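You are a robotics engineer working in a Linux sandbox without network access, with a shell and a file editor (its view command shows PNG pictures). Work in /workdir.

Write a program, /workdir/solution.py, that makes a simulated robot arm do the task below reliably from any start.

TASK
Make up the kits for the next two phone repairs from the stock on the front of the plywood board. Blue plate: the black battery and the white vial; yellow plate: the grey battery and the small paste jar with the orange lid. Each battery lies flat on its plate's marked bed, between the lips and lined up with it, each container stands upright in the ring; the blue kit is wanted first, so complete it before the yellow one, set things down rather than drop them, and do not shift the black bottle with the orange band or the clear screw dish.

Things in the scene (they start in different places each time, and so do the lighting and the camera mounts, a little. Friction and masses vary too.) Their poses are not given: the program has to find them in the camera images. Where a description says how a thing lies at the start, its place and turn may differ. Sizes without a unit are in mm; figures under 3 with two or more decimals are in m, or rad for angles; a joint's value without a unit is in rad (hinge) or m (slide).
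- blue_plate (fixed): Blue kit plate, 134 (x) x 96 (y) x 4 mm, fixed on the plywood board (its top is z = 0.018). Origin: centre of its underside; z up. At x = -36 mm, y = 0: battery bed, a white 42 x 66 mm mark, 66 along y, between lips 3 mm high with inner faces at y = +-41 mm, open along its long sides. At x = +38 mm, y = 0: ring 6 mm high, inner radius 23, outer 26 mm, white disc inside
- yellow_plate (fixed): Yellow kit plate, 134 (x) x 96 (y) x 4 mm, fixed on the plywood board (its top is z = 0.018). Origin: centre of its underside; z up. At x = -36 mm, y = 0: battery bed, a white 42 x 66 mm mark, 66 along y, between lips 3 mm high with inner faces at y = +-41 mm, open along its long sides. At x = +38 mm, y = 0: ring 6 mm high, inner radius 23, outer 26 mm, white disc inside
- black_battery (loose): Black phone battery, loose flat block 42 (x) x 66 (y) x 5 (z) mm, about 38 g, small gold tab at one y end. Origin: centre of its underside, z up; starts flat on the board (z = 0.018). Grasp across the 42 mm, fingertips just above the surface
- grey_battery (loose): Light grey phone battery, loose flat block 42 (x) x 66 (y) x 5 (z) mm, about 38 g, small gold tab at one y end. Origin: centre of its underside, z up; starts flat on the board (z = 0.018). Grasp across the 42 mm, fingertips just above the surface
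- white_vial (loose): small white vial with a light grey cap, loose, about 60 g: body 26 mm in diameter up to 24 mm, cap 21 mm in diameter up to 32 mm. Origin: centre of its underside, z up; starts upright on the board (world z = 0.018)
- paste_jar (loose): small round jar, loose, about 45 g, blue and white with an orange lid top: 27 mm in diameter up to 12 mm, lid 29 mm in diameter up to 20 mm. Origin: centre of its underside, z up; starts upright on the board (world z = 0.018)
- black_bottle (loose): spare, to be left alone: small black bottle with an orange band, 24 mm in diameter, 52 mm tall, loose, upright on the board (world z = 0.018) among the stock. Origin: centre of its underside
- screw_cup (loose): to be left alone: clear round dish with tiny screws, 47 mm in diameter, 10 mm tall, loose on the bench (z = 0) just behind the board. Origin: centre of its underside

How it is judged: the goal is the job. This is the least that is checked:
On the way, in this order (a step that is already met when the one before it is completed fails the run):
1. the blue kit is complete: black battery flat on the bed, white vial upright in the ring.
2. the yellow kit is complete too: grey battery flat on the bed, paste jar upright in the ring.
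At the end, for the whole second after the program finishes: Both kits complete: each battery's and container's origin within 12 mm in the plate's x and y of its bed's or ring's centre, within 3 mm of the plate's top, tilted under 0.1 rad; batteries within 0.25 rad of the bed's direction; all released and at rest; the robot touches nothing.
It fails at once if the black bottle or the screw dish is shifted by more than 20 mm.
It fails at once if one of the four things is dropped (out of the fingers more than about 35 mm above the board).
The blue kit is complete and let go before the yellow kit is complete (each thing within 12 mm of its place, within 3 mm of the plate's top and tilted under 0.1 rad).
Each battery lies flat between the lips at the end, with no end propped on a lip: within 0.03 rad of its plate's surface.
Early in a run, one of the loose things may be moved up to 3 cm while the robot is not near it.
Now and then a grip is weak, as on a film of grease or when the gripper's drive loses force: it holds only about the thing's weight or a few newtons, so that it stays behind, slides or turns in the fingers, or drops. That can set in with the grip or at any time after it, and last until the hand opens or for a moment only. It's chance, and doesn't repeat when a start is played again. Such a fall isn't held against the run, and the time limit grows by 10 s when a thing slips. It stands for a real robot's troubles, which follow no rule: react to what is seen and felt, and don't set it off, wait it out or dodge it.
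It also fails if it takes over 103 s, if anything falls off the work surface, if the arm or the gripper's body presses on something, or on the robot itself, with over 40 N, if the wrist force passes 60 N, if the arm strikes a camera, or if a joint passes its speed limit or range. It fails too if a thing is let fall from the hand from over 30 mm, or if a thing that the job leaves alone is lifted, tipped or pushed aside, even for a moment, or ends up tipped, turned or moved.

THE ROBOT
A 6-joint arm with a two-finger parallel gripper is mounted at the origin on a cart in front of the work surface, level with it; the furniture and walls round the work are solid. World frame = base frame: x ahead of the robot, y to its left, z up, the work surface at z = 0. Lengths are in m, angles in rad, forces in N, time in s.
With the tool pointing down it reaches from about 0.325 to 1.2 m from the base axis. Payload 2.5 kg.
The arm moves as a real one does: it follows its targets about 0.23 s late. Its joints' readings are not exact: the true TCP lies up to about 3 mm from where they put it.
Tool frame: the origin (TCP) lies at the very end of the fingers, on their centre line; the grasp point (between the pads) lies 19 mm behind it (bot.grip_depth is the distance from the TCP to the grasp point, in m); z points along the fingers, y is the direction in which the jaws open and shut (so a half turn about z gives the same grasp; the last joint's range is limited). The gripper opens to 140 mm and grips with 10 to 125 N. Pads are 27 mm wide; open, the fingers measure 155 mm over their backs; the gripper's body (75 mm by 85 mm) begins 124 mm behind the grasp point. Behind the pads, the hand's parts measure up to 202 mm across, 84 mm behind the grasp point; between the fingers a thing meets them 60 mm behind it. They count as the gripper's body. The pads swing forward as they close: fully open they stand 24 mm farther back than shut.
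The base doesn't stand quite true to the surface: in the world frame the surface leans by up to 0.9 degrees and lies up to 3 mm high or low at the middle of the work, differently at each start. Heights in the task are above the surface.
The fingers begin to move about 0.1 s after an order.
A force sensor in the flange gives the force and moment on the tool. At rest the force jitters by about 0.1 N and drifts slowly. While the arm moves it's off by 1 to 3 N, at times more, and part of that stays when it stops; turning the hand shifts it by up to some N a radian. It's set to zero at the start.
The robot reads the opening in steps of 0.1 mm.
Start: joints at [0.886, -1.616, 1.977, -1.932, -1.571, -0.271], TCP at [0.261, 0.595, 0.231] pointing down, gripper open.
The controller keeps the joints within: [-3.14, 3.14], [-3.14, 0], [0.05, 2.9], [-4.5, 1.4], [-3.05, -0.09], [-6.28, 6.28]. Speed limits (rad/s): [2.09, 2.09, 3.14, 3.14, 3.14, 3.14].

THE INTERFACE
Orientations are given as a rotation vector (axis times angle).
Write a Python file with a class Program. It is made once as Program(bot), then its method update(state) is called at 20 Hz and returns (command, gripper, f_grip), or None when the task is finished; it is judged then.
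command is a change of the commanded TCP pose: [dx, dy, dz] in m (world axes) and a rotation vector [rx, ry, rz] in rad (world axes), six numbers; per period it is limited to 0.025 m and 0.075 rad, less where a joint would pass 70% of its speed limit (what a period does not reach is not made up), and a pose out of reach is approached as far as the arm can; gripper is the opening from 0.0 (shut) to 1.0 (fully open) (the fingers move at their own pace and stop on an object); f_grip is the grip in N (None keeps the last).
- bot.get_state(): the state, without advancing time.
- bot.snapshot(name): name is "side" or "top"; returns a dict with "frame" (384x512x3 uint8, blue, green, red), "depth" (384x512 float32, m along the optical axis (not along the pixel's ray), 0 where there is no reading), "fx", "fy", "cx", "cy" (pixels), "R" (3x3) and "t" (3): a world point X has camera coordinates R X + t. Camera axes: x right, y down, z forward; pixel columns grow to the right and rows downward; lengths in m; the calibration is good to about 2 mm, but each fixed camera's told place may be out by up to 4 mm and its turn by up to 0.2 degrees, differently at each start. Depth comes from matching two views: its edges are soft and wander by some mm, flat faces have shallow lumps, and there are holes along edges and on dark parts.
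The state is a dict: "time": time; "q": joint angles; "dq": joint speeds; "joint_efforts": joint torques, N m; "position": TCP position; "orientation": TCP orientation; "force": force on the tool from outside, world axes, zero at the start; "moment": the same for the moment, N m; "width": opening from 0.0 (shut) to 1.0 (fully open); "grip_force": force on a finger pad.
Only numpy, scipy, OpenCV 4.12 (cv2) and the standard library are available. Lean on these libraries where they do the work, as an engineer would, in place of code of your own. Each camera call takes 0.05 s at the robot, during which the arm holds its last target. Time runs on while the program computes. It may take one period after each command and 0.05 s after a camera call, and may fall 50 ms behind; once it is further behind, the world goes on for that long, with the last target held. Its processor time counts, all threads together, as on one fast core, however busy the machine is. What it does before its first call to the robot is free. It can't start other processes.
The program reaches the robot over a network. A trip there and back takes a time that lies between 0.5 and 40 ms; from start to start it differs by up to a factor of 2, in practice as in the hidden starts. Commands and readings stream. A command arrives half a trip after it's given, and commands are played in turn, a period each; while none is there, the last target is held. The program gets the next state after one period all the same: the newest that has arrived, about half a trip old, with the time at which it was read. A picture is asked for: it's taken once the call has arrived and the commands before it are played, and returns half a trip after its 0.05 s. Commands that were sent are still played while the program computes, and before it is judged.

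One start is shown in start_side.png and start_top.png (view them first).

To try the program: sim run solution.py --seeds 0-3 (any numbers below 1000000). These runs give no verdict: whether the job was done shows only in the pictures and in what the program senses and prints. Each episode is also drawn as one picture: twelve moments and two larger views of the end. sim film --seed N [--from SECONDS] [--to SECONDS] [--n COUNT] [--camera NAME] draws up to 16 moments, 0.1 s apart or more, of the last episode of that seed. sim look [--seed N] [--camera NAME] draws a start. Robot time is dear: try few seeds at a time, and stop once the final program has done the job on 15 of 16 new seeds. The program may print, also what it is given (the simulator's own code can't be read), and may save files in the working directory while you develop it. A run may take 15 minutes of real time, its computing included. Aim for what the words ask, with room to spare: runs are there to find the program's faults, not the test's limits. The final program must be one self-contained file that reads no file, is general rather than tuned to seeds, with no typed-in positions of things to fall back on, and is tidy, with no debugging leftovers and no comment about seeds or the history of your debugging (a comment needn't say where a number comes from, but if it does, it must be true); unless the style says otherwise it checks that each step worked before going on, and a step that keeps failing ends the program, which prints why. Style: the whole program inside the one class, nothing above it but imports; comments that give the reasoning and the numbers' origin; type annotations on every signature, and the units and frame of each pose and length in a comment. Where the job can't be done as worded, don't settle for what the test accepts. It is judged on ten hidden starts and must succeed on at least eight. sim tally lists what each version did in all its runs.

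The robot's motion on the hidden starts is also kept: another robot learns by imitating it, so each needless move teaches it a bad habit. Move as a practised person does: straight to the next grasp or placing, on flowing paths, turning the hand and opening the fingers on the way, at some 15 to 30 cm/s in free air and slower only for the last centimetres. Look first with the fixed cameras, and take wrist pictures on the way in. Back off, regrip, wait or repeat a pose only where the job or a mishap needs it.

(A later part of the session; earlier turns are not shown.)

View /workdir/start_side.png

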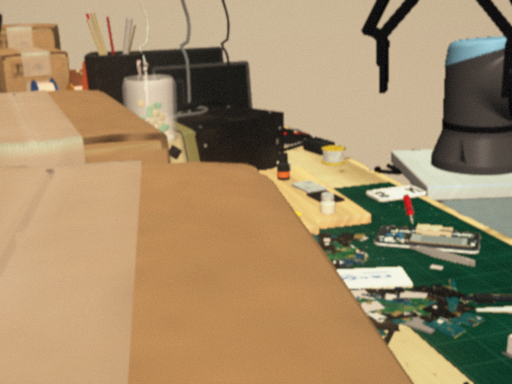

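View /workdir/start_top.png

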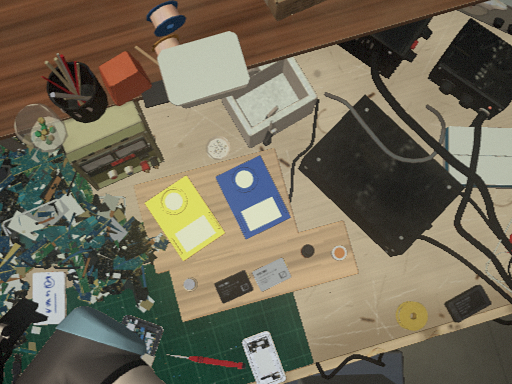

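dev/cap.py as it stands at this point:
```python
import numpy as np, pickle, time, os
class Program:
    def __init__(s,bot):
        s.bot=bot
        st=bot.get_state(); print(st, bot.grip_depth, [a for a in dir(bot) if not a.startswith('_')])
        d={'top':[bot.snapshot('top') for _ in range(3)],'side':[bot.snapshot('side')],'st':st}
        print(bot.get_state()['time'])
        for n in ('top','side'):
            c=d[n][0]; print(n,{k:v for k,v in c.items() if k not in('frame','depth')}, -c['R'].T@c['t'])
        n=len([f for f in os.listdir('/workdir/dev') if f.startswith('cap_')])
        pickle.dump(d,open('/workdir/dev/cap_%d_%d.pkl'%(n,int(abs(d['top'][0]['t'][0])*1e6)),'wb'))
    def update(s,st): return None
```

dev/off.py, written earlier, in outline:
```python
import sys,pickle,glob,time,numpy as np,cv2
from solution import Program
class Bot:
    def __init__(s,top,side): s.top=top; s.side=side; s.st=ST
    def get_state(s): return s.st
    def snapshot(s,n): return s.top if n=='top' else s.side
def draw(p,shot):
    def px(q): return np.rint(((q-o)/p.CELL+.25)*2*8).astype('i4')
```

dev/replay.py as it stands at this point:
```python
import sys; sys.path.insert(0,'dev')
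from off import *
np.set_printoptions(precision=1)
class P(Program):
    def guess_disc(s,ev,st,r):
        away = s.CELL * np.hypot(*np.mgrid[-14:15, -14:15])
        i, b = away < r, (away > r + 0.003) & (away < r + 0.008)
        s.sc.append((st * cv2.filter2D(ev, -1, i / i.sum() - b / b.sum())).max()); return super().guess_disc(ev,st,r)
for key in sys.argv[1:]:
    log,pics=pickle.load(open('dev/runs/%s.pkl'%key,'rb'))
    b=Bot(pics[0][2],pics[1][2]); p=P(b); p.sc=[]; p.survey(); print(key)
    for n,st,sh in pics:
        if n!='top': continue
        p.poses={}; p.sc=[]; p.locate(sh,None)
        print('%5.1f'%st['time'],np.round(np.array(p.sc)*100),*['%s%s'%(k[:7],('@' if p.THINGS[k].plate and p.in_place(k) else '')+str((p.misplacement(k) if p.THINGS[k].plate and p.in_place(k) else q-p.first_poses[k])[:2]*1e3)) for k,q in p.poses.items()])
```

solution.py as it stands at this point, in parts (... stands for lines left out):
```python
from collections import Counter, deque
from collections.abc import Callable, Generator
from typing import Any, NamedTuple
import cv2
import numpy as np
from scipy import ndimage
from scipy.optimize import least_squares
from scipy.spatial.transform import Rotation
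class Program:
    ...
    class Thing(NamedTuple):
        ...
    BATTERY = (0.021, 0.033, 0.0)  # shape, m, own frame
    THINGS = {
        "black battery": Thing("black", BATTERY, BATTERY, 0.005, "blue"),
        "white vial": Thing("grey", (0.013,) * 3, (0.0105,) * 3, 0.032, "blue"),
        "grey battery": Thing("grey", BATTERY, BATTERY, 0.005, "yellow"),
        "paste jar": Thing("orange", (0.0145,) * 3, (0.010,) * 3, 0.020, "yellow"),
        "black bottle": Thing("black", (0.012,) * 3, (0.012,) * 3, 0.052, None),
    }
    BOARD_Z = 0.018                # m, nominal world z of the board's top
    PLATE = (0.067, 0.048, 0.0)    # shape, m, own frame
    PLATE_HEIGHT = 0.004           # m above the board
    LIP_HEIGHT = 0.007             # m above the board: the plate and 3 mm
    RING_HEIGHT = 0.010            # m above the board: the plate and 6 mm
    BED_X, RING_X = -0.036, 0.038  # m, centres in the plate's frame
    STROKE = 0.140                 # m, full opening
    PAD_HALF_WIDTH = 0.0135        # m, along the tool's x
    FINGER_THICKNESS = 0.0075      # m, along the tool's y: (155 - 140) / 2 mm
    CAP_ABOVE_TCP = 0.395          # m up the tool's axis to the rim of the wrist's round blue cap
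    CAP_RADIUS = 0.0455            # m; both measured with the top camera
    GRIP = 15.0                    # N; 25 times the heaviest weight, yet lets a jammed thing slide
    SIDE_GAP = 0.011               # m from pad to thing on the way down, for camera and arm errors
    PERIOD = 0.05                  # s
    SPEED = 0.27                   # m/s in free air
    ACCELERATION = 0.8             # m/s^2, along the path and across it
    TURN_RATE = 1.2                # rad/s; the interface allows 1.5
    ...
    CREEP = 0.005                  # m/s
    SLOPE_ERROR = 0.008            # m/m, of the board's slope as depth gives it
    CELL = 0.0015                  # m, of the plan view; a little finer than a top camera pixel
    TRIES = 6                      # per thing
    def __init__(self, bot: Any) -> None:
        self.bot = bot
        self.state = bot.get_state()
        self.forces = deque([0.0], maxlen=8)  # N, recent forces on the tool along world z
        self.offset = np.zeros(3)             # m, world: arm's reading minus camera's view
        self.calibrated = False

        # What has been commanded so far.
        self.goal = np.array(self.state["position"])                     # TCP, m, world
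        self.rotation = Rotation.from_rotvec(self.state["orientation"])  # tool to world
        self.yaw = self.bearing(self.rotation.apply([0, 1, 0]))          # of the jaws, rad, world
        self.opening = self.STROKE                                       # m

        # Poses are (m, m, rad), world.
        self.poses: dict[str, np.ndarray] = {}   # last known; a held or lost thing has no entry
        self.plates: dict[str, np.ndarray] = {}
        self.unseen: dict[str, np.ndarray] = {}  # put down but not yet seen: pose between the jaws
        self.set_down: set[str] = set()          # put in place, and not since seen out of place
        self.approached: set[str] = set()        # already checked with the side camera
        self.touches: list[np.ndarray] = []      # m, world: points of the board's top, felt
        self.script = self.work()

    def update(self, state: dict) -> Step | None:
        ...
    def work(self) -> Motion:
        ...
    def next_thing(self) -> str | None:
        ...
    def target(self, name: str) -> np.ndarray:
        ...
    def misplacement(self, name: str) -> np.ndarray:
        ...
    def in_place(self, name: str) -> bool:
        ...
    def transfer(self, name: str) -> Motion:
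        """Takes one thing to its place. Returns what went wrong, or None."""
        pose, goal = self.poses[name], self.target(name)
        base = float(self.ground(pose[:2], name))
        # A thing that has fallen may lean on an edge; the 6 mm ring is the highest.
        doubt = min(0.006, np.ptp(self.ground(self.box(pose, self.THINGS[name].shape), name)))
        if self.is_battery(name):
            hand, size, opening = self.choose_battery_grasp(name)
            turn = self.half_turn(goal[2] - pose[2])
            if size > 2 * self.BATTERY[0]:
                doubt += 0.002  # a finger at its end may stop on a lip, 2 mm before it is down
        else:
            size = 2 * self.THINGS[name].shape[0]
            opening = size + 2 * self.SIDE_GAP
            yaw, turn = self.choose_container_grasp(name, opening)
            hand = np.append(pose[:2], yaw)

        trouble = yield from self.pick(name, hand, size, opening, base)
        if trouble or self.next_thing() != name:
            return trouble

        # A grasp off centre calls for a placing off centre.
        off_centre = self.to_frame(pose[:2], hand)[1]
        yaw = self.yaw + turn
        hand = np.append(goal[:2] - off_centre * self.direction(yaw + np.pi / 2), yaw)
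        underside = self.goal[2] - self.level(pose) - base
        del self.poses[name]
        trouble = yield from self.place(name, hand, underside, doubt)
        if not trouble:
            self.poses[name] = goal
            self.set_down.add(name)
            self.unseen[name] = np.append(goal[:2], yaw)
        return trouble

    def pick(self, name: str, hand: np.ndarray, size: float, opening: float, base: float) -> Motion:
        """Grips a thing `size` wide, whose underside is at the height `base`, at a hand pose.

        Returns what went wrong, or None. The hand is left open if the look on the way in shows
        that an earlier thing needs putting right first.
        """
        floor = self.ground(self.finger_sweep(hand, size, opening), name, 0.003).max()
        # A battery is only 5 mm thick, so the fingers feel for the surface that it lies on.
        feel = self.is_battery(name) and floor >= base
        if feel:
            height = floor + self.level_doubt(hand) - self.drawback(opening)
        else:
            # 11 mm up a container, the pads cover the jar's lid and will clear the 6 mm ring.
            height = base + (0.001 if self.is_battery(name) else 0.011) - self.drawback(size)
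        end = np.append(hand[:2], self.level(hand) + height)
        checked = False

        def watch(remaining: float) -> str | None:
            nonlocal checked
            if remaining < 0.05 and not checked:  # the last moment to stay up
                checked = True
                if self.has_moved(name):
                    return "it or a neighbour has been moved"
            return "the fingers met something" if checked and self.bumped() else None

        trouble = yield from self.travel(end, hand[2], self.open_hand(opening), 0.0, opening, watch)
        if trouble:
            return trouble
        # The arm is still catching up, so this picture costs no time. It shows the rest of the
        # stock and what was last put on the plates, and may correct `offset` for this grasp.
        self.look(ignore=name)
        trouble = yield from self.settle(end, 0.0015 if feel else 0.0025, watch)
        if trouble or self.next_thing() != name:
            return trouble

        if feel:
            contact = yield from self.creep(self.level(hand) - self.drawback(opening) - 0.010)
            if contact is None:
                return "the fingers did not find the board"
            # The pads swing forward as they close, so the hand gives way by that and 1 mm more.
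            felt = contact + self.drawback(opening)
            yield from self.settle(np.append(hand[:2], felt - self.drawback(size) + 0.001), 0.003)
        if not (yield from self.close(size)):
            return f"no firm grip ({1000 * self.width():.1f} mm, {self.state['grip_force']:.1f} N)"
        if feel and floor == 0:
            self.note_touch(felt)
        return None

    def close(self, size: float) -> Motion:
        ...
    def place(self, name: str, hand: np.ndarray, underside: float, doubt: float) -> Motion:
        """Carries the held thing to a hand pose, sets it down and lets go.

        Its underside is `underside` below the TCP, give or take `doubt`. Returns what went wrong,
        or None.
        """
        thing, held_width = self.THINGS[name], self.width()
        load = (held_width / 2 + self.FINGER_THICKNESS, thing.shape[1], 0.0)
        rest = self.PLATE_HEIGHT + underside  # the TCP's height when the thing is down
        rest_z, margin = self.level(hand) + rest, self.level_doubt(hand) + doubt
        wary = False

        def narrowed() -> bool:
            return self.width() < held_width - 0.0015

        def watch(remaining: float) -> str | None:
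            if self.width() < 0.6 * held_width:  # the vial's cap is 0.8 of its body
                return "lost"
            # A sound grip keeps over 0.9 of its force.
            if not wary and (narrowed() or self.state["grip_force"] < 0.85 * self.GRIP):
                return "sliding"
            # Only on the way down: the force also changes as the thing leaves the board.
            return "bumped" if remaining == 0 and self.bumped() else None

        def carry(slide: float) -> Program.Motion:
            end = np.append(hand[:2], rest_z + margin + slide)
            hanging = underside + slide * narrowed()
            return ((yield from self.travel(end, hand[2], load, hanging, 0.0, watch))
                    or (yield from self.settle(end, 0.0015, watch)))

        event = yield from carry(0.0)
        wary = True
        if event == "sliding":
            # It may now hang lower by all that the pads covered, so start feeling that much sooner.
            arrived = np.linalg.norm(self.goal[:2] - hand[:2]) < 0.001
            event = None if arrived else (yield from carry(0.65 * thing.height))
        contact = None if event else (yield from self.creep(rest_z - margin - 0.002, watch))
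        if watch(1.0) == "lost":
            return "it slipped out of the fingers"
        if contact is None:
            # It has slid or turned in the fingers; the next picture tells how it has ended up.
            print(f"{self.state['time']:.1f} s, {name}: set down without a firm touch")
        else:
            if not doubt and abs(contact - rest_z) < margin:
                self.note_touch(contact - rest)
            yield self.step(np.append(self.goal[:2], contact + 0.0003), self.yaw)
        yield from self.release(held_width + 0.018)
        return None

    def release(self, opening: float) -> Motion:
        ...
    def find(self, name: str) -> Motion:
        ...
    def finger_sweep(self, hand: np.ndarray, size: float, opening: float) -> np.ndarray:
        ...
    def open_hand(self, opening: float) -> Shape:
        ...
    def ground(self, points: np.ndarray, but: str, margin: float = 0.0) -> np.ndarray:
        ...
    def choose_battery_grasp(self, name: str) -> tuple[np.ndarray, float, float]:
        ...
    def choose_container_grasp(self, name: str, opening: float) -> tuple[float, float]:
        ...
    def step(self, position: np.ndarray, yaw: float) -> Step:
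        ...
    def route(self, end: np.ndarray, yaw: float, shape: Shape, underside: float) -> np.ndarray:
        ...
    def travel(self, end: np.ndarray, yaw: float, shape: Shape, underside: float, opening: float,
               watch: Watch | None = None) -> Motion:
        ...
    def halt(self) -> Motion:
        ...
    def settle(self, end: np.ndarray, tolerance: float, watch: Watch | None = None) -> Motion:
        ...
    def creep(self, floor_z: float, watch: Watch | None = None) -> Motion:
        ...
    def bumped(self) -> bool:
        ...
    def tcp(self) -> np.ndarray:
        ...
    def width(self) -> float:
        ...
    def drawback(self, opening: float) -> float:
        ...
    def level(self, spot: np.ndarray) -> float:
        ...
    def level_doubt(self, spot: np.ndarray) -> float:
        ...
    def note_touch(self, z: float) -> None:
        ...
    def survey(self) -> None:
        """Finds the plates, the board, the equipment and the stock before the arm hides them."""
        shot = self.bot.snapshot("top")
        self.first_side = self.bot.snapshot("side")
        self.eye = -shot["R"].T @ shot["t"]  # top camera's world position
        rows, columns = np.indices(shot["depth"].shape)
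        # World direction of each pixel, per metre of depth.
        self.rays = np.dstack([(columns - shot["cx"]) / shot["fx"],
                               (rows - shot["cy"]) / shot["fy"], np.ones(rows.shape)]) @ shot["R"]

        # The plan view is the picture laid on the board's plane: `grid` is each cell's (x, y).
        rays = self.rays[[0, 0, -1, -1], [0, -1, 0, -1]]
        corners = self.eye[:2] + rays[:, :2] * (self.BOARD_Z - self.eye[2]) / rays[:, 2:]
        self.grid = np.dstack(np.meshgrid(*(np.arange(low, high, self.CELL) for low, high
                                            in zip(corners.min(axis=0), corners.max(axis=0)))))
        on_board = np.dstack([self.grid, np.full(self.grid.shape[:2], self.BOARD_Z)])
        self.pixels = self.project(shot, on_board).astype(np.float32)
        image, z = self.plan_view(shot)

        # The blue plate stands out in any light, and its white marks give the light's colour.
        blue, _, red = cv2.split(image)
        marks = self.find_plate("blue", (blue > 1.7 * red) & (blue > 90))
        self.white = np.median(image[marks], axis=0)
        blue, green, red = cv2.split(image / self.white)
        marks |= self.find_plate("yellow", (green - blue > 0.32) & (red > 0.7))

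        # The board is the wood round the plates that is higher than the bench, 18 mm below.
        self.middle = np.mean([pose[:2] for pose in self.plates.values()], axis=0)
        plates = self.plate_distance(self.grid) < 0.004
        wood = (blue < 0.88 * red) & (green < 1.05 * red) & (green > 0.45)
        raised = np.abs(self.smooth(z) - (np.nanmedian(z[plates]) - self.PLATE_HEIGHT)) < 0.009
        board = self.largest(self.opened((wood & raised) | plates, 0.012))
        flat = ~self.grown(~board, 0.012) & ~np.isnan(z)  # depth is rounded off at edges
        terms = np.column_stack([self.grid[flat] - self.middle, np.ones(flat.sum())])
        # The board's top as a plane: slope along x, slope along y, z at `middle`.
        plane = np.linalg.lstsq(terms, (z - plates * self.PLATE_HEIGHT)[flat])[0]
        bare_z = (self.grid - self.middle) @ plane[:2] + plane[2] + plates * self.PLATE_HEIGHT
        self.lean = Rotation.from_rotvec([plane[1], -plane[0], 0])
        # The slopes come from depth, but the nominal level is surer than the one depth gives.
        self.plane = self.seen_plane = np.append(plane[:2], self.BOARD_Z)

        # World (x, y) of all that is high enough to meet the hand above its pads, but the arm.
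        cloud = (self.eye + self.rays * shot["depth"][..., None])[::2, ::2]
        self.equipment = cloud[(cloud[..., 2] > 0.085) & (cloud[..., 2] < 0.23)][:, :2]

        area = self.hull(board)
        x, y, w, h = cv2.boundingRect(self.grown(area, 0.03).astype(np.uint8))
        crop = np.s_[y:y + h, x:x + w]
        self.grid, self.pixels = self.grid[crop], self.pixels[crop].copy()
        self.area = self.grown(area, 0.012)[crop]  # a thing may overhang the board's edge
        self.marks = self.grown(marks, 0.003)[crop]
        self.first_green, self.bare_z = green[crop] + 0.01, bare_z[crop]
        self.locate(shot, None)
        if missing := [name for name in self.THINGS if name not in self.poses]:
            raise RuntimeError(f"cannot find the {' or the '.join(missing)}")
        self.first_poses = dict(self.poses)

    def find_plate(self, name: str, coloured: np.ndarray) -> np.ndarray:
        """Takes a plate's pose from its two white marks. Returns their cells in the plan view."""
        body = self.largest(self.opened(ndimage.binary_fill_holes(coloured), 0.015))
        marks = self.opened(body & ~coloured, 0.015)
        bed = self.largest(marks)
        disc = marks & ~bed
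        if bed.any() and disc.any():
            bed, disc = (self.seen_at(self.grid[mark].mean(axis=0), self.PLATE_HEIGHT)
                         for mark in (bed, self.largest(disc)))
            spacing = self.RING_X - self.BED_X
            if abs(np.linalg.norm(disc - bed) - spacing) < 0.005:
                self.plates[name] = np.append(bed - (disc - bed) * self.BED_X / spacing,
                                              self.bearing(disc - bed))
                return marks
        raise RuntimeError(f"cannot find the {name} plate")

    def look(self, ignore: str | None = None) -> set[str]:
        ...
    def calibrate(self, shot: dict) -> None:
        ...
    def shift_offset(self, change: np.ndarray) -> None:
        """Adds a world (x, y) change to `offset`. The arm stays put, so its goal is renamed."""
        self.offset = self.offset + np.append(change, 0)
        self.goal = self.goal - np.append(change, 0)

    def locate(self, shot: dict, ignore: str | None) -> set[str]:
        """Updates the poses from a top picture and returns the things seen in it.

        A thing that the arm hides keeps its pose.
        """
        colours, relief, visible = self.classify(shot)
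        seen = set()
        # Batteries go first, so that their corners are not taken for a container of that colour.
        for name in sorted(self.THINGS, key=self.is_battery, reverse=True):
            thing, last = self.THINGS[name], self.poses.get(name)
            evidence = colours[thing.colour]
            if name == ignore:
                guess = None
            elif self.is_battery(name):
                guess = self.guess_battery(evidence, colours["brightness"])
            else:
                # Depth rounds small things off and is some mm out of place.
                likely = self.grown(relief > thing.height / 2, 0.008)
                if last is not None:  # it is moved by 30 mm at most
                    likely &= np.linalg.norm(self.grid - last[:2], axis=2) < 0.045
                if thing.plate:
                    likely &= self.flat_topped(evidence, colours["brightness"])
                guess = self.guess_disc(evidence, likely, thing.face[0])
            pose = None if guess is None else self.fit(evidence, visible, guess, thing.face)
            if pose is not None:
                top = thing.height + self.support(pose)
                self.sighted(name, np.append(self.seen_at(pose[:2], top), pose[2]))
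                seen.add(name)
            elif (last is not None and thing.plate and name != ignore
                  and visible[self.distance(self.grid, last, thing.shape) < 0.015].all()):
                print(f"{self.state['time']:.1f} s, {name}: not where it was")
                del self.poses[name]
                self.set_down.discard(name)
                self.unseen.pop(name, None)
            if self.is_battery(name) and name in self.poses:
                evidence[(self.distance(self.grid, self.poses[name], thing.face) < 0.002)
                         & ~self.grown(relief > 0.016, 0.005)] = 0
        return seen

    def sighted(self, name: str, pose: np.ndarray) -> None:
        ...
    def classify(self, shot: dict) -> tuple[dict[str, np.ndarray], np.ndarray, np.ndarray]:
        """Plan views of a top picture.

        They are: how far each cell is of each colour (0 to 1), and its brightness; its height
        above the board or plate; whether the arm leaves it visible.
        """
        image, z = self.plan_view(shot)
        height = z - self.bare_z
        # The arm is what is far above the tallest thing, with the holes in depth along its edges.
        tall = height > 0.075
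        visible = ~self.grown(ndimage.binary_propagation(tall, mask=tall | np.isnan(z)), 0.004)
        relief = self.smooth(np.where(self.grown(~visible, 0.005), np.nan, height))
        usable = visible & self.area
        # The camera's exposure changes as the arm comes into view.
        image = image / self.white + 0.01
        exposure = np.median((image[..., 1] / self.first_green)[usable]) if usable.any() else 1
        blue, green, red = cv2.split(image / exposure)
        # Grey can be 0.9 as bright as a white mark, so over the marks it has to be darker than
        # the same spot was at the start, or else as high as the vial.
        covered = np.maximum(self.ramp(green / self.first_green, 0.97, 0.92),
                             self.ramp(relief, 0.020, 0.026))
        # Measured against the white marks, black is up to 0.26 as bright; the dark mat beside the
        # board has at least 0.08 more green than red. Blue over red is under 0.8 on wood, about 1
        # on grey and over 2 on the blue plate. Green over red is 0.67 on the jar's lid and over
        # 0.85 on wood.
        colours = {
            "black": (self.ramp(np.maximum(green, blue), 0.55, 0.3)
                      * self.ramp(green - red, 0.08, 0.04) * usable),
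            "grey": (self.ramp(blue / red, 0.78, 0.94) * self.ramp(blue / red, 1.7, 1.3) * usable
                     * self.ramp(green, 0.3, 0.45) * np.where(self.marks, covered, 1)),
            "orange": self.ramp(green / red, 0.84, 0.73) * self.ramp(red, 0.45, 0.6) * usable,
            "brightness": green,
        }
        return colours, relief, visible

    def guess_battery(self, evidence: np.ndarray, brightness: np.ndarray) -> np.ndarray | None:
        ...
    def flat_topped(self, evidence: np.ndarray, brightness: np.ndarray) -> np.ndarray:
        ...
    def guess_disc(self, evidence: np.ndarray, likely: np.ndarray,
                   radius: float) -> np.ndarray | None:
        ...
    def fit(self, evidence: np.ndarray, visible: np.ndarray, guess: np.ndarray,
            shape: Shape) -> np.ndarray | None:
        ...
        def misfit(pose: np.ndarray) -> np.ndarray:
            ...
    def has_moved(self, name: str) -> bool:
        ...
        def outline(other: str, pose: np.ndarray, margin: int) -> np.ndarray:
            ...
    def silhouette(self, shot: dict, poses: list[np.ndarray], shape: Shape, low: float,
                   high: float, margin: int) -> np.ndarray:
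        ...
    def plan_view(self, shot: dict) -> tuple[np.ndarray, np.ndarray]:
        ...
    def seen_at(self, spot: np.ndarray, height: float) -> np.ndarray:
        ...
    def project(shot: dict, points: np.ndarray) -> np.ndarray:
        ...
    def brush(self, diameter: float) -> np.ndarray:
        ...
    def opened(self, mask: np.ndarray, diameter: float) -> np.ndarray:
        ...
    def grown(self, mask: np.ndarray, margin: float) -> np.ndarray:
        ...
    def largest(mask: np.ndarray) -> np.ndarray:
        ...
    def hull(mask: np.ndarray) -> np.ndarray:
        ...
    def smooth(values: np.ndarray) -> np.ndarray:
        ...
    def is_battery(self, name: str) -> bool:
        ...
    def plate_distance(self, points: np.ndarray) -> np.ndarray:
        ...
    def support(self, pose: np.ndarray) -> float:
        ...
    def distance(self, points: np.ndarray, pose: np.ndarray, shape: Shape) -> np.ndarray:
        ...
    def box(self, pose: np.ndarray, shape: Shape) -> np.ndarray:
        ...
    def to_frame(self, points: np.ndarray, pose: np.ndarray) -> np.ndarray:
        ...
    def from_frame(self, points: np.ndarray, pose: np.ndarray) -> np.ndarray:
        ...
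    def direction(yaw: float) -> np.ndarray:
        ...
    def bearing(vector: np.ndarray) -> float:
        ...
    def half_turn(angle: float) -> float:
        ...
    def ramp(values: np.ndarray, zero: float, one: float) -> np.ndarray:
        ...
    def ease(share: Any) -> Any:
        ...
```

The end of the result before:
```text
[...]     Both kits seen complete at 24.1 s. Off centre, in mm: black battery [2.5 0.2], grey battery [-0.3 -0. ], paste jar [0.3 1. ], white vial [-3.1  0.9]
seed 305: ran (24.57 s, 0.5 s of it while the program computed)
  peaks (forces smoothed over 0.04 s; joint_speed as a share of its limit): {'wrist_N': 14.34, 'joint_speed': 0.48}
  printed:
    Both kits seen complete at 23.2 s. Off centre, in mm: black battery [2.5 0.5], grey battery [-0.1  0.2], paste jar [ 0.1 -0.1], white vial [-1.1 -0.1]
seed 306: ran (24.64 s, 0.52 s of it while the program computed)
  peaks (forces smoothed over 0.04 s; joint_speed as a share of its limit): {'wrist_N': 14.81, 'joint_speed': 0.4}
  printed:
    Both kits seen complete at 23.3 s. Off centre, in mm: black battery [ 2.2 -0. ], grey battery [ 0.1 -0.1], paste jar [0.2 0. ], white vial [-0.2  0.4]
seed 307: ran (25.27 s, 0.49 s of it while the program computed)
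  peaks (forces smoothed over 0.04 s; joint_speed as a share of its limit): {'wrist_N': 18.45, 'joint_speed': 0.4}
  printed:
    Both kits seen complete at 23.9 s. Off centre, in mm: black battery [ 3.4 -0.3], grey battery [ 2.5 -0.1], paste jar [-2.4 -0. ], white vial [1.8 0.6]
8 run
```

```bash
cd /workdir; sim run dev/cap.py --seeds 300 >/dev/null; cat > dev/v15.py <<'E'
import sys,os; sys.path.insert(0,'dev')
from off import *
np.set_printoptions(precision=2)
fs=sorted(glob.glob('dev/cap_*.pkl'),key=os.path.getmtime)
d=pickle.load(open(fs[-1],'rb')); im=d['top'][0]['frame']; f=im.astype('f4')
m=(f[...,0]>1.7*f[...,2])&(f[...,0]>90)
cv2.imwrite('dev/z.png',cv2.resize(np.hstack([im,np.dstack([m*255]*3).astype('u1')]),None,fx=1.8,fy=1.8)); print(fs[-1])
for f in sorted(glob.glob('dev/runs/*.pkl'))+fs[:-1]:
    d=pickle.load(open(f,'rb')); a,b=(d[1][0][2],d[1][1][2]) if 'runs' in f else (d['top'][0],d['side'][0])
    p=Program(Bot(a,b)); p.survey(); i=p.plan_view(a)[0]
    bl,ye=[np.median(i[(p.distance(p.grid,p.plates[n],p.PLATE)<-.004)&~p.marks],axis=0) for n in('blue','yellow')]
    wood=i[(p.plate_distance(p.grid)>.004)&(p.plate_distance(p.grid)<.015)]/p.white; y=ye/p.white
    print(p.white.round(),bl,'b/r %.2f | yellow g-b %.2f r %.2f | wood g-b %.2f b/r %.2f g/r %.2f g %.2f'%(bl[0]/bl[2],y[1]-y[0],y[2],np.percentile(wood[:,1]-wood[:,0],90),np.percentile(wood[:,0]/wood[:,2],70),np.percentile(wood[:,1]/wood[:,2],70),np.percentile(wood[:,1],30)))
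E
python3 dev/v15.py
```

View /workdir/dev/z.png

```text
dev/cap_14_234985.pkl
[190. 215. 228.] [161.66  92.4   51.12] b/r 3.16 | yellow g-b 0.43 r 0.99 | wood g-b 0.20 b/r 0.72 g/r 0.91 g 0.85
[225. 226. 225.] [199.19 115.02  69.25] b/r 2.88 | yellow g-b 0.51 r 1.00 | wood g-b 0.19 b/r 0.65 g/r 0.85 g 0.69
[188. 206. 216.] [169.61 101.2   61.37] b/r 2.76 | yellow g-b 0.47 r 0.99 | wood g-b 0.15 b/r 0.76 g/r 0.94 g 0.71
[205. 202. 201.] [169.22 105.    71.82] b/r 2.36 | yellow g-b 0.52 r 0.99 | wood g-b 0.20 b/r 0.70 g/r 0.91 g 0.77
[225. 223. 221.] [200.59 111.74  67.15] b/r 2.99 | yellow g-b 0.54 r 1.00 | wood g-b 0.17 b/r 0.68 g/r 0.88 g 0.64
[185. 195. 193.] [157.87  91.06  62.62] b/r 2.52 | yellow g-b 0.46 r 0.99 | wood g-b 0.14 b/r 0.72 g/r 0.87 g 0.71
[174. 193. 193.] [135.73  73.96  39.32] b/r 3.45 | yellow g-b 0.43 r 1.00 | wood g-b 0.17 b/r 0.68 g/r 0.85 g 0.77
[212. 205. 202.] [184.42 109.04  69.  ] b/r 2.67 | yellow g-b 0.52 r 1.00 | wood g-b 0.16 b/r 0.66 g/r 0.85 g 0.67
[215. 221. 216.] [180.66 113.21  78.78] b/r 2.29 | yellow g-b 0.50 r 1.01 | wood g-b 0.14 b/r 0.73 g/r 0.88 g 0.71
[213. 208. 203.] [193.71 117.69  72.84] b/r 2.66 | yellow g-b 0.56 r 1.00 | wood g-b 0.19 b/r 0.68 g/r 0.89 g 0.73
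[207. 217. 217.] [151.54  84.09  54.66] b/r 2.77 | yellow g-b 0.44 r 0.98 | wood g-b 0.18 b/r 0.69 g/r 0.88 g 0.72
[204. 202. 203.] [192.34 104.36  58.88] b/r 3.27 | yellow g-b 0.55 r 1.00 | wood g-b 0.15 b/r 0.67 g/r 0.87 g 0.62
[181. 212. 218.] [161.06  95.22  53.13] b/r 3.03 | yellow g-b 0.49 r 1.02 | wood g-b 0.17 b/r 0.77 g/r 0.96 g 0.79
[225. 222. 218.] [203.23 128.28  91.84] b/r 2.21 | yellow g-b 0.52 r 1.00 | wood g-b 0.16 b/r 0.70 g/r 0.86 g 0.75
[221. 216. 209.] [197.62 117.64  70.85] b/r 2.79 | yellow g-b 0.54 r 1.00 | wood g-b 0.16 b/r 0.66 g/r 0.85 g 0.66
[222. 232. 236.] [174.98 111.    74.24] b/r 2.36 | yellow g-b 0.42 r 0.99 | wood g-b 0.17 b/r 0.65 g/r 0.85 g 0.67
[211. 208. 204.] [184.36 111.52  65.15] b/r 2.83 | yellow g-b 0.57 r 0.99 | wood g-b 0.20 b/r 0.66 g/r 0.89 g 0.72
[206. 222. 226.] [161.    91.39  51.79] b/r 3.11 | yellow g-b 0.47 r 1.03 | wood g-b 0.17 b/r 0.67 g/r 0.85 g 0.73
[225. 224. 221.] [165.11  90.97  50.65] b/r 3.26 | yellow g-b 0.51 r 0.99 | wood g-b 0.17 b/r 0.66 g/r 0.85 g 0.68
[223. 219. 214.] [189.51 111.11  70.61] b/r 2.68 | yellow g-b 0.55 r 1.00 | wood g-b 0.16 b/r 0.69 g/r 0.88 g 0.66
[230. 229. 226.] [221.53 130.55  78.42] b/r 2.83 | yellow g-b 0.52 r 1.00 | wood g-b 0.19 b/r 0.66 g/r 0.87 g 0.70
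[214. 228. 229.] [168.95  96.29  58.44] b/r 2.89 | yellow g-b 0.47 r 0.99 | wood g-b 0.17 b/r 0.72 g/r 0.89 g 0.76
[212. 213. 212.] [160.19  82.86  43.75] b/r 3.66 | yellow g-b 0.52 r 0.99 | wood g-b 0.19 b/r 0.68 g/r 0.89 g 0.71
[181. 212. 218.] [161.06  95.22  53.13] b/r 3.03 | yellow g-b 0.49 r 1.02 | wood g-b 0.17 b/r 0.77 g/r 0.96 g 0.79
[222. 232. 236.] [174.98 111.    74.24] b/r 2.36 | yellow g-b 0.42 r 0.99 | wood g-b 0.17 b/r 0.65 g/r 0.85 g 0.67
[206. 222. 226.] [161.    91.39  51.79] b/r 3.11 | yellow g-b 0.47 r 1.03 | wood g-b 0.17 b/r 0.67 g/r 0.85 g 0.73
[214. 228. 229.] [168.95  96.29  58.44] b/r 2.89 | yellow g-b 0.47 r 0.99 | wood g-b 0.17 b/r 0.72 g/r 0.89 g 0.76
[211. 208. 204.] [184.36 111.52  65.15] b/r 2.83 | yellow g-b 0.57 r 0.99 | wood g-b 0.20 b/r 0.66 g/r 0.89 g 0.72
[221. 216. 209.] [197.62 117.64  70.85] b/r 2.79 | yellow g-b 0.54 r 1.00 | wood g-b 0.16 b/r 0.66 g/r 0.85 g 0.66
[213. 212. 211.] [192.5  114.18  70.84] b/r 2.72 | yellow g-b 0.55 r 1.00 | wood g-b 0.20 b/r 0.66 g/r 0.89 g 0.72
[190. 208. 214.] [171.05  90.88  48.81] b/r 3.50 | yellow g-b 0.51 r 1.03 | wood g-b 0.16 b/r 0.73 g/r 0.92 g 0.72
[223. 221. 219.] [184.47 111.29  73.06] b/r 2.52 | yellow g-b 0.51 r 1.00 | wood g-b 0.15 b/r 0.68 g/r 0.85 g 0.68
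[216. 227. 232.] [176.94 114.65  80.9 ] b/r 2.19 | yellow g-b 0.49 r 1.00 | wood g-b 0.20 b/r 0.70 g/r 0.90 g 0.75
[220. 233. 236.] [171.69  98.74  55.66] b/r 3.08 | yellow g-b 0.44 r 0.99 | wood g-b 0.17 b/r 0.70 g/r 0.90 g 0.69
[223. 220. 217.] [216.78 136.45  91.98] b/r 2.36 | yellow g-b 0.50 r 1.00 | wood g-b 0.16 b/r 0.69 g/r 0.87 g 0.64
[184. 210. 204.] [154.84 104.19  72.56] b/r 2.13 | yellow g-b 0.44 r 0.99 | wood g-b 0.10 b/r 0.77 g/r 0.89 g 0.66
[234. 232. 229.] [199.31 109.75  62.16] b/r 3.21 | yellow g-b 0.54 r 1.00 | wood g-b 0.17 b/r 0.69 g/r 0.90 g 0.69
```

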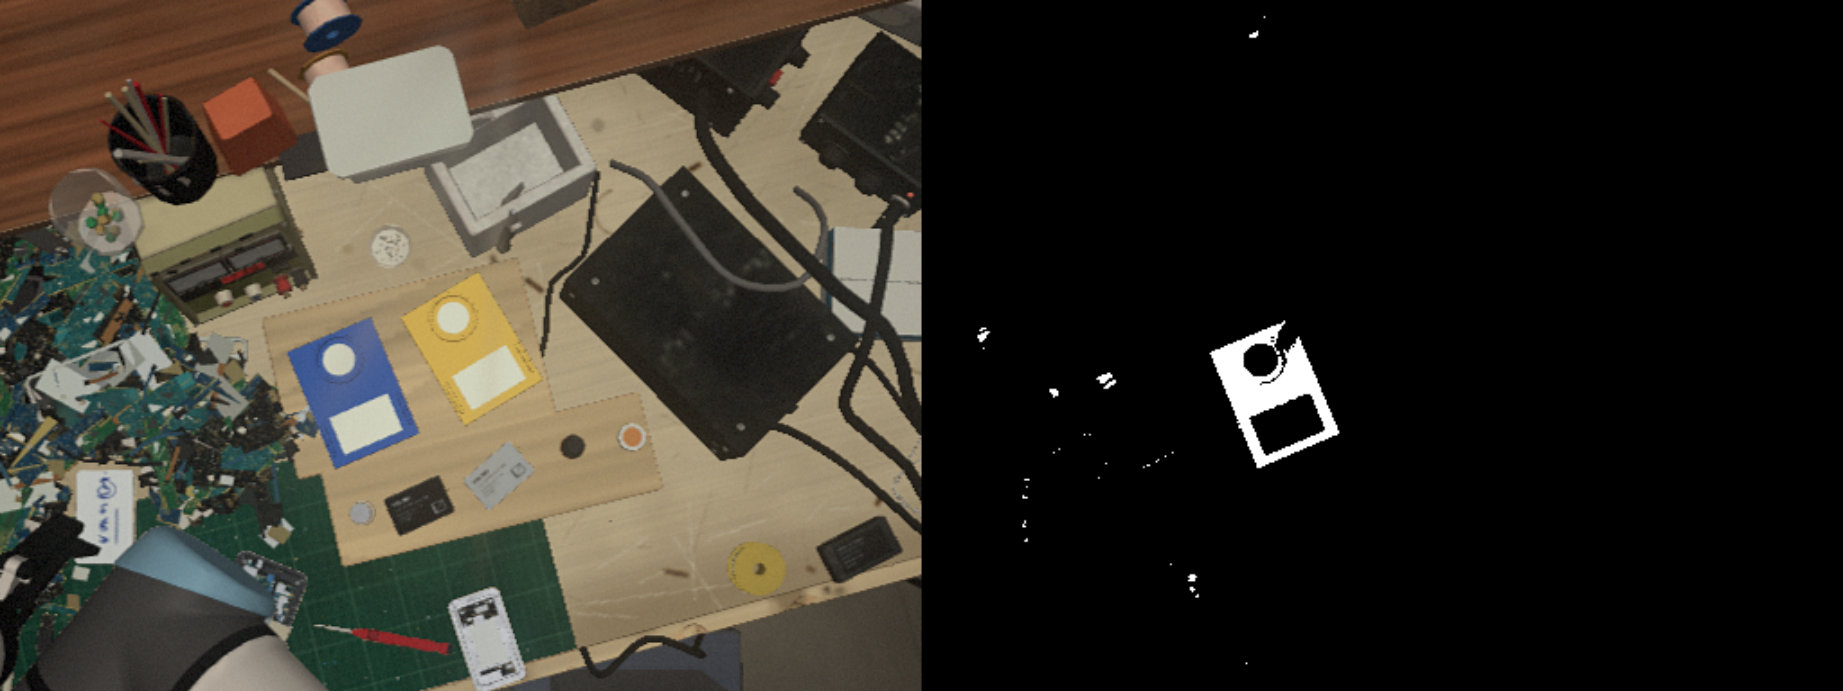

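```bash
cd /workdir; cat > dev/stress.py <<'E'
import sys,os; sys.path.insert(0,'dev')
from off import *
from collections import Counter
rng=np.random.default_rng(0); res=Counter(); worst=0
for f in sorted(glob.glob('dev/runs/*.pkl'))+sorted(glob.glob('dev/cap_*.pkl')):
    d=pickle.load(open(f,'rb')); a,b=(d[1][0][2],d[1][1][2]) if 'runs' in f else (d['top'][0],d['side'][0])
    p=Program(Bot(a,b))
    try: p.survey()
    except RuntimeError as e: print(f,e); continue
    ref={**p.poses,**p.plates}; v,u=np.mgrid[:384,:512]
    for k in range(6):
        q=list(ref.values())[rng.integers(7)]; c=p.project(a,np.r_[q[:2],.02])+rng.normal(0,8,2); th=rng.uniform(0,np.pi)
        s=(u-c[0])*np.cos(th)+(v-c[1])*np.sin(th); im=a['frame']/255.
        if k<4: g=(.18*np.exp(-(s/rng.uniform(5,30))**2))[...,None]; im=im+g*(1-im); kind='glare'
        else: im=im*(1-.18/(1+np.exp(-np.clip(s,-30,30))))[...,None]; kind='shadow'
        im=im*rng.uniform(.93,1.07,3)*rng.uniform(.8,1.05)
        r=Program(Bot({**a,'frame':np.clip(im*255,0,255).astype('u1')},b))
        try:
            r.survey(); new={**r.poses,**r.plates}; e=max(np.linalg.norm(new[n][:2]-ref[n][:2]) for n in ref); worst=max(worst,e)
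            res[kind,'ok' if e<.002 else 'off']+=1
        except RuntimeError as e: res[kind,str(e)]+=1
print(dict(res),'worst %.1f mm'%(worst*1e3))
E
python3 dev/stress.py; K=$(ls dev/runs | sed 's/.pkl//'); python3 dev/replay.py $K > dev/before.txt
python3 - <<'E'
s=open('solution.py').read()
def rep(a,b,n=1):
    global s
    assert s.count(a)==n,(a,s.count(a)); s=s.replace(a,b)
a=s.index("        # The blue plate stands out"); b=s.index("        # The board is the wood")
s=s[:a]+'''        # Glare washes colours out but changes their differences little. The blue plate stands out
        # in any light (80 levels or more of blue over red), and its marks give the light's colour.
        blue, green, red = cv2.split(image)
        marks = self.find_plate("blue", (blue - red > 40) & (blue - green > 25), image)
        self.white = np.median(image[marks], axis=0)
        blue, green, red = cv2.split(image / self.white)
        # Green less blue is over 0.4 of white on the yellow plate, and up to 0.2 on wood.
        marks |= self.find_plate("yellow", (green - blue > 0.29) & (red > 0.7), image)

'''+s[b:]
rep('''    def find_plate(self, name: str, coloured: np.ndarray) -> np.ndarray:''','''    def find_plate(self, name: str, coloured: np.ndarray, image: np.ndarray) -> np.ndarray:''')
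rep('''        body = self.largest(self.opened(ndimage.binary_fill_holes(coloured), 0.015))
        marks = self.opened(body & ~coloured, 0.015)
''','''        body = self.hull(self.largest(self.opened(coloured, 0.004)))
        whiteness = image.min(axis=2) * body  # half as much on either plate as on its marks
        marks = self.opened(whiteness > 0.72 * whiteness.max(), 0.015)
''')
rep('''        # on grey and over 2 on the blue plate. Green over red is 0.67 on the jar's lid and over
        # 0.85 on wood.
''','''        # on grey and over 2 on the blue plate. Red less green is about 0.27 on the jar's lid and
        # 0.1 on wood.
''')
rep("self.ramp(np.maximum(green, blue), 0.55, 0.3)","self.ramp(np.maximum(green, blue), 0.57, 0.35)")
rep('''self.ramp(green / red, 0.84, 0.73) * self.ramp(red, 0.45, 0.6) * usable''','''self.ramp(red - green, 0.14, 0.2) * usable''')
rep('''        """Adds a world (x, y) change to `offset`. The arm stays put, so its goal is renamed."""
        self.offset = self.offset + np.append(change, 0)
        self.goal = self.goal - np.append(change, 0)
''','''        """Adds a world (x, y) change to `offset`, and renames the places that the arm gave."""
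        change = np.append(change, 0)
        self.offset, self.goal = self.offset + change, self.goal - change
        self.unseen = {name: pose - change for name, pose in self.unseen.items()}
''')
open('solution.py','w').write(s)
E
python3 dev/stress.py; python3 dev/replay.py $K > dev/after.txt; cat > dev/cmp.py <<'E'
import re
a,b=[open('/workdir/dev/%s.txt'%n).read().splitlines() for n in('before','after')]
f=lambda l:re.findall(r'[a-z]+ [a-z]+@?',l)
nums=lambda l:[float(x) for x in re.findall(r'-?\d+\.\d*',l.split(']',1)[-1])]
for x,y in zip(a,b):
    if f(x)!=f(y) or max([abs(p-q) for p,q in zip(nums(x),nums(y))],default=0)>.7: print(x[:170]);print(y[:170]);print()
print(len(a),len(b))
E
python3 dev/cmp.py
```

```text
dev/cap_14_234985.pkl cannot find the blue plate
{('glare', 'cannot find the black battery'): 21, ('glare', 'ok'): 111, ('shadow', 'ok'): 71, ('shadow', 'cannot find the white vial'): 3, ('glare', 'cannot find the black battery or the paste jar'): 3, ('glare', 'cannot find the grey battery'): 3, ('glare', 'cannot find the paste jar'): 5, ('glare', 'cannot find the blue plate'): 4, ('glare', 'cannot find the white vial'): 1} worst 1.5 mm
{('glare', 'ok'): 140, ('shadow', 'ok'): 73, ('shadow', 'cannot find the white vial'): 3, ('glare', 'cannot find the grey battery'): 2, ('glare', 'cannot find the black battery'): 7, ('glare', 'off'): 1, ('glare', 'cannot find the white vial'): 1, ('glare', 'cannot find the yellow plate'): 1} worst 119.6 mm
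 14.0 [75.  0. 99.] black b@[ 1.2 -0.7] white v@[-3.3  1.1] black b[-0.  0.]
 14.0 [ 75.   0. 100.] black b@[ 1.3 -0.5] white v@[-2.   0.2] black b[-0.  0.]

229 229
```

```bash
cd /workdir; python3 - <<'E'
s=open('solution.py').read()
def rep(a,b,n=1):
    global s
    assert s.count(a)==n,(a,s.count(a)); s=s.replace(a,b)
a=s.index("        # Measured against the white marks"); b=s.index('            "orange":')
s=s[:a]+'''        # Measured against the white marks, black is up to 0.26 as bright and grey 0.7 or more, so
        # the limit between them allows for both glare and shadow. The dark mat beside the board
        # has at least 0.08 more green than red. Blue over red is under 0.8 on wood, about 1 on
        # grey and over 2 on the blue plate. Red less green is about 0.27 on the jar's lid and 0.1
        # on wood.
        colours = {
            "black": (self.ramp(np.maximum(red, blue), 0.6, 0.42)
                      * self.ramp(green - red, 0.08, 0.04) * usable),
            "grey": (self.ramp(blue / red, 0.78, 0.94) * self.ramp(blue / red, 1.7, 1.3) * usable
                     * self.ramp(green, 0.42, 0.54) * np.where(self.marks, covered, 1)),
'''+s[b:]
open('solution.py','w').write(s)
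s=open('dev/stress.py').read()
s=s.replace("res[kind,'ok' if e<.002 else 'off']+=1","res[kind,'ok' if e<.002 else 'off']+=1\n            if e>.002: bad.append(draw(r,r.bot.top)); print([n for n in ref if np.linalg.norm(new[n][:2]-ref[n][:2])>.002])")
s=s.replace("except RuntimeError as e: res[kind,str(e)]+=1","except RuntimeError as e:\n            res[kind,str(e)]+=1\n            if hasattr(r,'bare_z'): bad.append(draw(r,r.bot.top))").replace("worst=0","worst=0; bad=[]")+"\nif bad: sheet(bad[:12],'dev/z.png',4,.7)\n"
open('dev/stress.py','w').write(s)
E
python3 dev/stress.py;  K=$(ls dev/runs | sed 's/.pkl//'); python3 dev/replay.py $K > dev/after.txt; python3 dev/cmp.py
```

View /workdir/dev/z.png

```text
['grey battery']
{('glare', 'ok'): 146, ('shadow', 'ok'): 73, ('shadow', 'cannot find the white vial'): 3, ('glare', 'cannot find the grey battery'): 2, ('glare', 'cannot find the black battery'): 1, ('glare', 'off'): 1, ('glare', 'cannot find the white vial'): 1, ('glare', 'cannot find the yellow plate'): 1} worst 120.1 mm
 14.0 [75.  0. 99.] black b@[ 1.2 -0.7] white v@[-3.3  1.1] black b[-0.  0.]
 14.0 [74.  0. 99.] black b@[ 1.3 -0.5] white v@[-2.   0.2] black b[-0.  0.]

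 31.8 [71. 92. 99.] grey ba@[0.3 0.3] white v@[-1.2 -1. ] paste j@[1.2 0.5] black b[-0. -0.]
 31.8 [71. 96. 99.] grey ba@[0.3 0.3] white v@[-0.2 -0.4] paste j@[1.2 0.7] black b[-0. -0.]

 43.2 [71. 89. 37.] black b@[3.6 1. ] white v@[ 0.1 -0.5] paste j@[3.9 1. ]
 43.2 [70. 91. 19.] black b@[3.4 0.9] white v@[0.5 1. ] paste j@[3.9 1. ]

229 229
```

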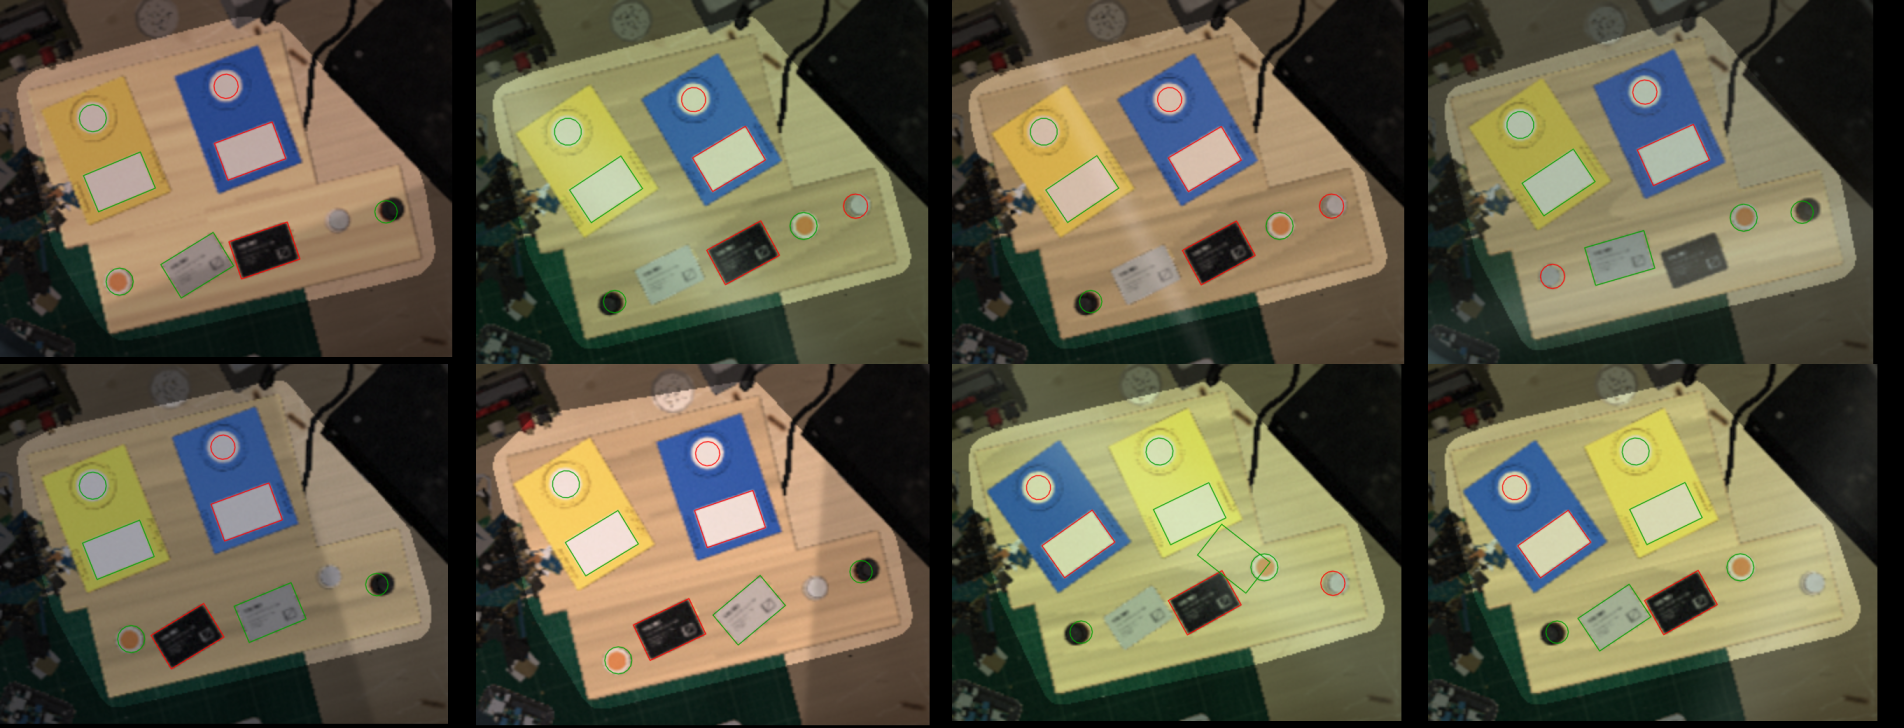

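```bash
cd /workdir; python3 - <<'E'
s=open('solution.py').read()
def rep(a,b,n=1):
    global s
    assert s.count(a)==n,(a,s.count(a)); s=s.replace(a,b)
rep("self.ramp(blue / red, 0.78, 0.94)","self.ramp(blue / red, 0.84, 0.95)")
rep("                if thing.plate:\n                    likely","                if name in self.unsteady:\n                    likely")
rep('''        self.approached: set[str] = set() ''','''        self.unsteady: set[str] = set()          # touched and not cleanly set down: may have tipped
        self.approached: set[str] = set() ''')
rep('''        if trouble or self.next_thing() != name:
            return trouble

        if feel:''','''        if trouble or self.next_thing() != name:
            return trouble

        self.unsteady.add(name)
        if feel:''')
rep('''            if not doubt and abs(contact - rest_z) < margin:
                self.note_touch(contact - rest)
''','''            if not doubt and abs(contact - rest_z) < margin:
                self.unsteady.discard(name)
                self.note_touch(contact - rest)
''')
rep('''            return "the fingers met something" if checked and self.bumped() else None
''','''            if checked and self.bumped():
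                self.unsteady.add(name)
                return "the fingers met something"
            return None
''')
open('solution.py','w').write(s)
E
python3 dev/stress.py | tail -1; sed -i 's/p.poses={}; p.sc=\[\];/p.poses={}; p.unsteady={"white vial","paste jar"}; p.sc=[];/' dev/replay.py; K=$(ls dev/runs | sed 's/.pkl//'); python3 dev/replay.py $K > dev/after.txt; python3 dev/cmp.py | cut -c1-130; awk 'length>100' solution.py; sim run solution.py --seeds 300,307 | grep -v drawn
```

```text
{('glare', 'ok'): 150, ('shadow', 'ok'): 76, ('glare', 'cannot find the black battery'): 1, ('glare', 'cannot find the yellow plate'): 1} worst 1.6 mm
 14.0 [75.  0. 99.] black b@[ 1.2 -0.7] white v@[-3.3  1.1] black b[-0.  0.]
 14.0 [74.  0. 99.] black b@[ 1.3 -0.5] white v@[-1.9  0.1] black b[-0.  0.]

 33.7 [85. 93. 38.] black b@[-0.6  3.8] white v@[-0.9 -1.2] paste j[-0.  0.]
 33.7 [80. 94. 38.] black b@[-0.7  3.7] white v@[ 0.7 -0.6] paste j[-0.  0.]

 38.8 [ 85.   0. 100.] grey ba@[2.9 0.6] white v@[-0.8 -1.3] black b[-0.  0.]
 38.8 [ 80.   0. 100.] grey ba@[2.7 0.4] white v@[ 1.1 -0.6] black b[-0.  0.]

 43.0 [85. 95. 35.] black b@[-0.6  3.8] white v@[-0.8 -1.2] paste j@[ 1.4 -0.4]
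 43.0 [79. 98. 36.] black b@[-0.7  3.7] white v@[ 1.1 -0.4] paste j@[ 1.3 -0.3]

 17.4 [74.  0. 99.] black b@[ 1.4 -0.2] grey ba@[0.8 0.2] white v@[-1.6 -1.9] black b[0. 0.]
 17.4 [73.  0. 99.] black b@[1.2 0. ] grey ba@[0.8 0.1] white v@[-2.9 -1. ] black b[0. 0.]

 15.0 [73. 95. 33.] black b@[ 0.4 -0.1] white v@[-1.2 -1. ] paste j[-0. -0.]
 15.0 [74. 99. 32.] black b@[ 0.3 -0.3] white v@[-0.1  0.1] paste j[-0.  -0.1]

 19.5 [75.  0. 99.] black b@[ 0.4 -0.1] grey ba@[0.4 0.3] white v@[-1.2 -0.9] black b[-0. -0.]
 19.5 [75.  0. 99.] black b@[ 0.3 -0.3] grey ba@[0.4 0.4] white v@[-0.1  0.1] black b[-0.  0.]

 24.3 [68. 91. 33.] black b@[ 0.4 -0.1] white v@[-1.2 -1. ] paste j@[1.2 0.5]
 24.3 [68. 95. 32.] black b@[ 0.3 -0.3] white v@[-0.1  0.1] paste j@[1.2 0.7]

 25.4 [75. 95. 99.] black b@[ 0.4 -0.1] grey ba@[0.4 0.3] white v@[-1.2 -0.9] paste j@[1.2 0.4] black b[-0. -0.]
 25.4 [75. 98. 99.] black b@[ 0.3 -0.3] grey ba@[0.4 0.4] white v@[-0.1  0.1] paste j@[1.1 0.6] black b[-0. -0.]

 31.8 [71. 92. 99.] grey ba@[0.3 0.3] white v@[-1.2 -1. ] paste j@[1.2 0.5] black b[-0. -0.]
 31.8 [71. 96. 99.] grey ba@[0.4 0.3] white v@[-0.   0.2] paste j@[1.2 0.7] black b[-0. -0.]

 15.5 [84. 90. 98.] black b@[3.6 0.9] white v@[ 0.2 -0.6] paste j[-0. -0.] black b[ 0. -0.]
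 15.5 [80. 93. 99.] black b@[3.5 0.9] white v@[ 1.2 -0.7] paste j[-0.  0.] black b[-0. -0.]

 17.6 [85. 90. 98.] black b@[3.6 0.9] grey ba[-23.3 -11.2] white v@[ 0.1 -0.6] paste j[-0. -0.] black b[ 0. -0.]
 17.6 [82. 93. 99.] black b@[3.5 0.9] grey ba[-23.3 -11.2] white v@[ 1.2 -0.6] paste j[-0. -0.] black b[-0. -0.]

 18.9 [84. 90. 98.] black b@[3.6 0.9] white v@[ 0.1 -0.6] paste j[0. 0.] black b[ 0. -0.]
 18.9 [81. 93. 99.] black b@[3.4 0.9] white v@[ 1.2 -0.6] paste j[0. 0.] black b[-0. -0.]

 25.9 [83.  0. 98.] black b@[3.6 1. ] grey ba@[2.8 0.1] white v@[ 0.2 -0.6] black b[ 0. -0.]
 25.9 [80. -0. 99.] black b@[3.5 0.9] grey ba@[2.7 0.4] white v@[ 1.2 -0.6] black b[-0.  0.]

 31.4 [85. 90. 38.] black b@[3.6 0.9] grey ba@[2.9 0.2] white v@[ 0.2 -0.6] paste j[0. 0.]
 31.4 [81. 93. 25.] black b@[3.5 0.9] grey ba@[2.8 0.4] white v@[ 1.2 -0.7] paste j[0. 0.]

 38.0 [82. -0. 98.] black b@[3.6 0.9] grey ba@[2.8 0.1] white v@[0.5 1.6] black b[ 0. -0.]
 38.0 [78.  0. 99.] black b@[3.4 0.8] grey ba@[2.7 0.4] white v@[1.5 1. ] black b[-0. -0.]

 43.2 [71. 89. 37.] black b@[3.6 1. ] white v@[ 0.1 -0.5] paste j@[3.9 1. ]
 43.2 [69. 91. 19.] black b@[3.4 0.9] white v@[1.6 0.6] paste j@[3.9 1. ]

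 19.0 [68.  0. 98.] black b@[2.3 0.6] white v@[-1.6 -1.5] black b[ 0. -0.]
 19.0 [68.  0. 99.] black b@[2.3 0.8] white v@[-0.7  0.1] black b[0. 0.]

 25.8 [68. 92. 98.] black b@[2.4 0.6] grey ba@[-0.1 -0.2] white v@[-1.6 -1.5] paste j[ 0. -0.] black b[0. 0.]
 25.8 [68. 95. 99.] black b@[2.3 0.7] grey ba@[0.1 0. ] white v@[-0.8  0.1] paste j[ 0. -0.] black b[0. 0.]

 27.2 [69.  0. 98.] black b@[2.3 0.6] grey ba@[-0.1 -0.2] white v@[-1.6 -1.5] black b[0. 0.]
 27.2 [69.  0. 99.] black b@[2.3 0.7] grey ba@[0.1 0. ] white v@[-0.3  0.1] black b[0. 0.]

 31.9 [67. 95. 11.] black b@[2.3 0.6] white v@[-1.6 -1.5] paste j@[ 0.2 -0.9]
 31.9 [67. 98. 11.] black b@[2.3 0.7] white v@[-0.1 -0.7] paste j@[ 0.4 -0.9]

229 229
seed 300: ran (29.1 s, 0.4 s of it while the program computed)
  peaks (forces smoothed over 0.04 s; joint_speed as a share of its limit): {'wrist_N': 15.1, 'joint_speed': 0.43}
  printed:
    20.2 s, paste jar: it slipped out of the fingers
    Both kits seen complete at 27.8 s. Off centre, in mm: black battery [2.4 0.5], grey battery [-0.3 -0.2], paste jar [0.1 0.1], white vial [-1.1  0.3]
seed 307: ran (25.85 s, 0.33 s of it while the program computed)
  peaks (forces smoothed over 0.04 s; joint_speed as a share of its limit): {'wrist_N': 18.17, 'joint_speed': 0.4}
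  printed:
    Both kits seen complete at 24.5 s. Off centre, in mm: black battery [ 3.4 -0.2], grey battery [ 2.7 -0.1], paste jar [ 0.7 -0.1], white vial [ 1.4 -0.2]
2 run
```

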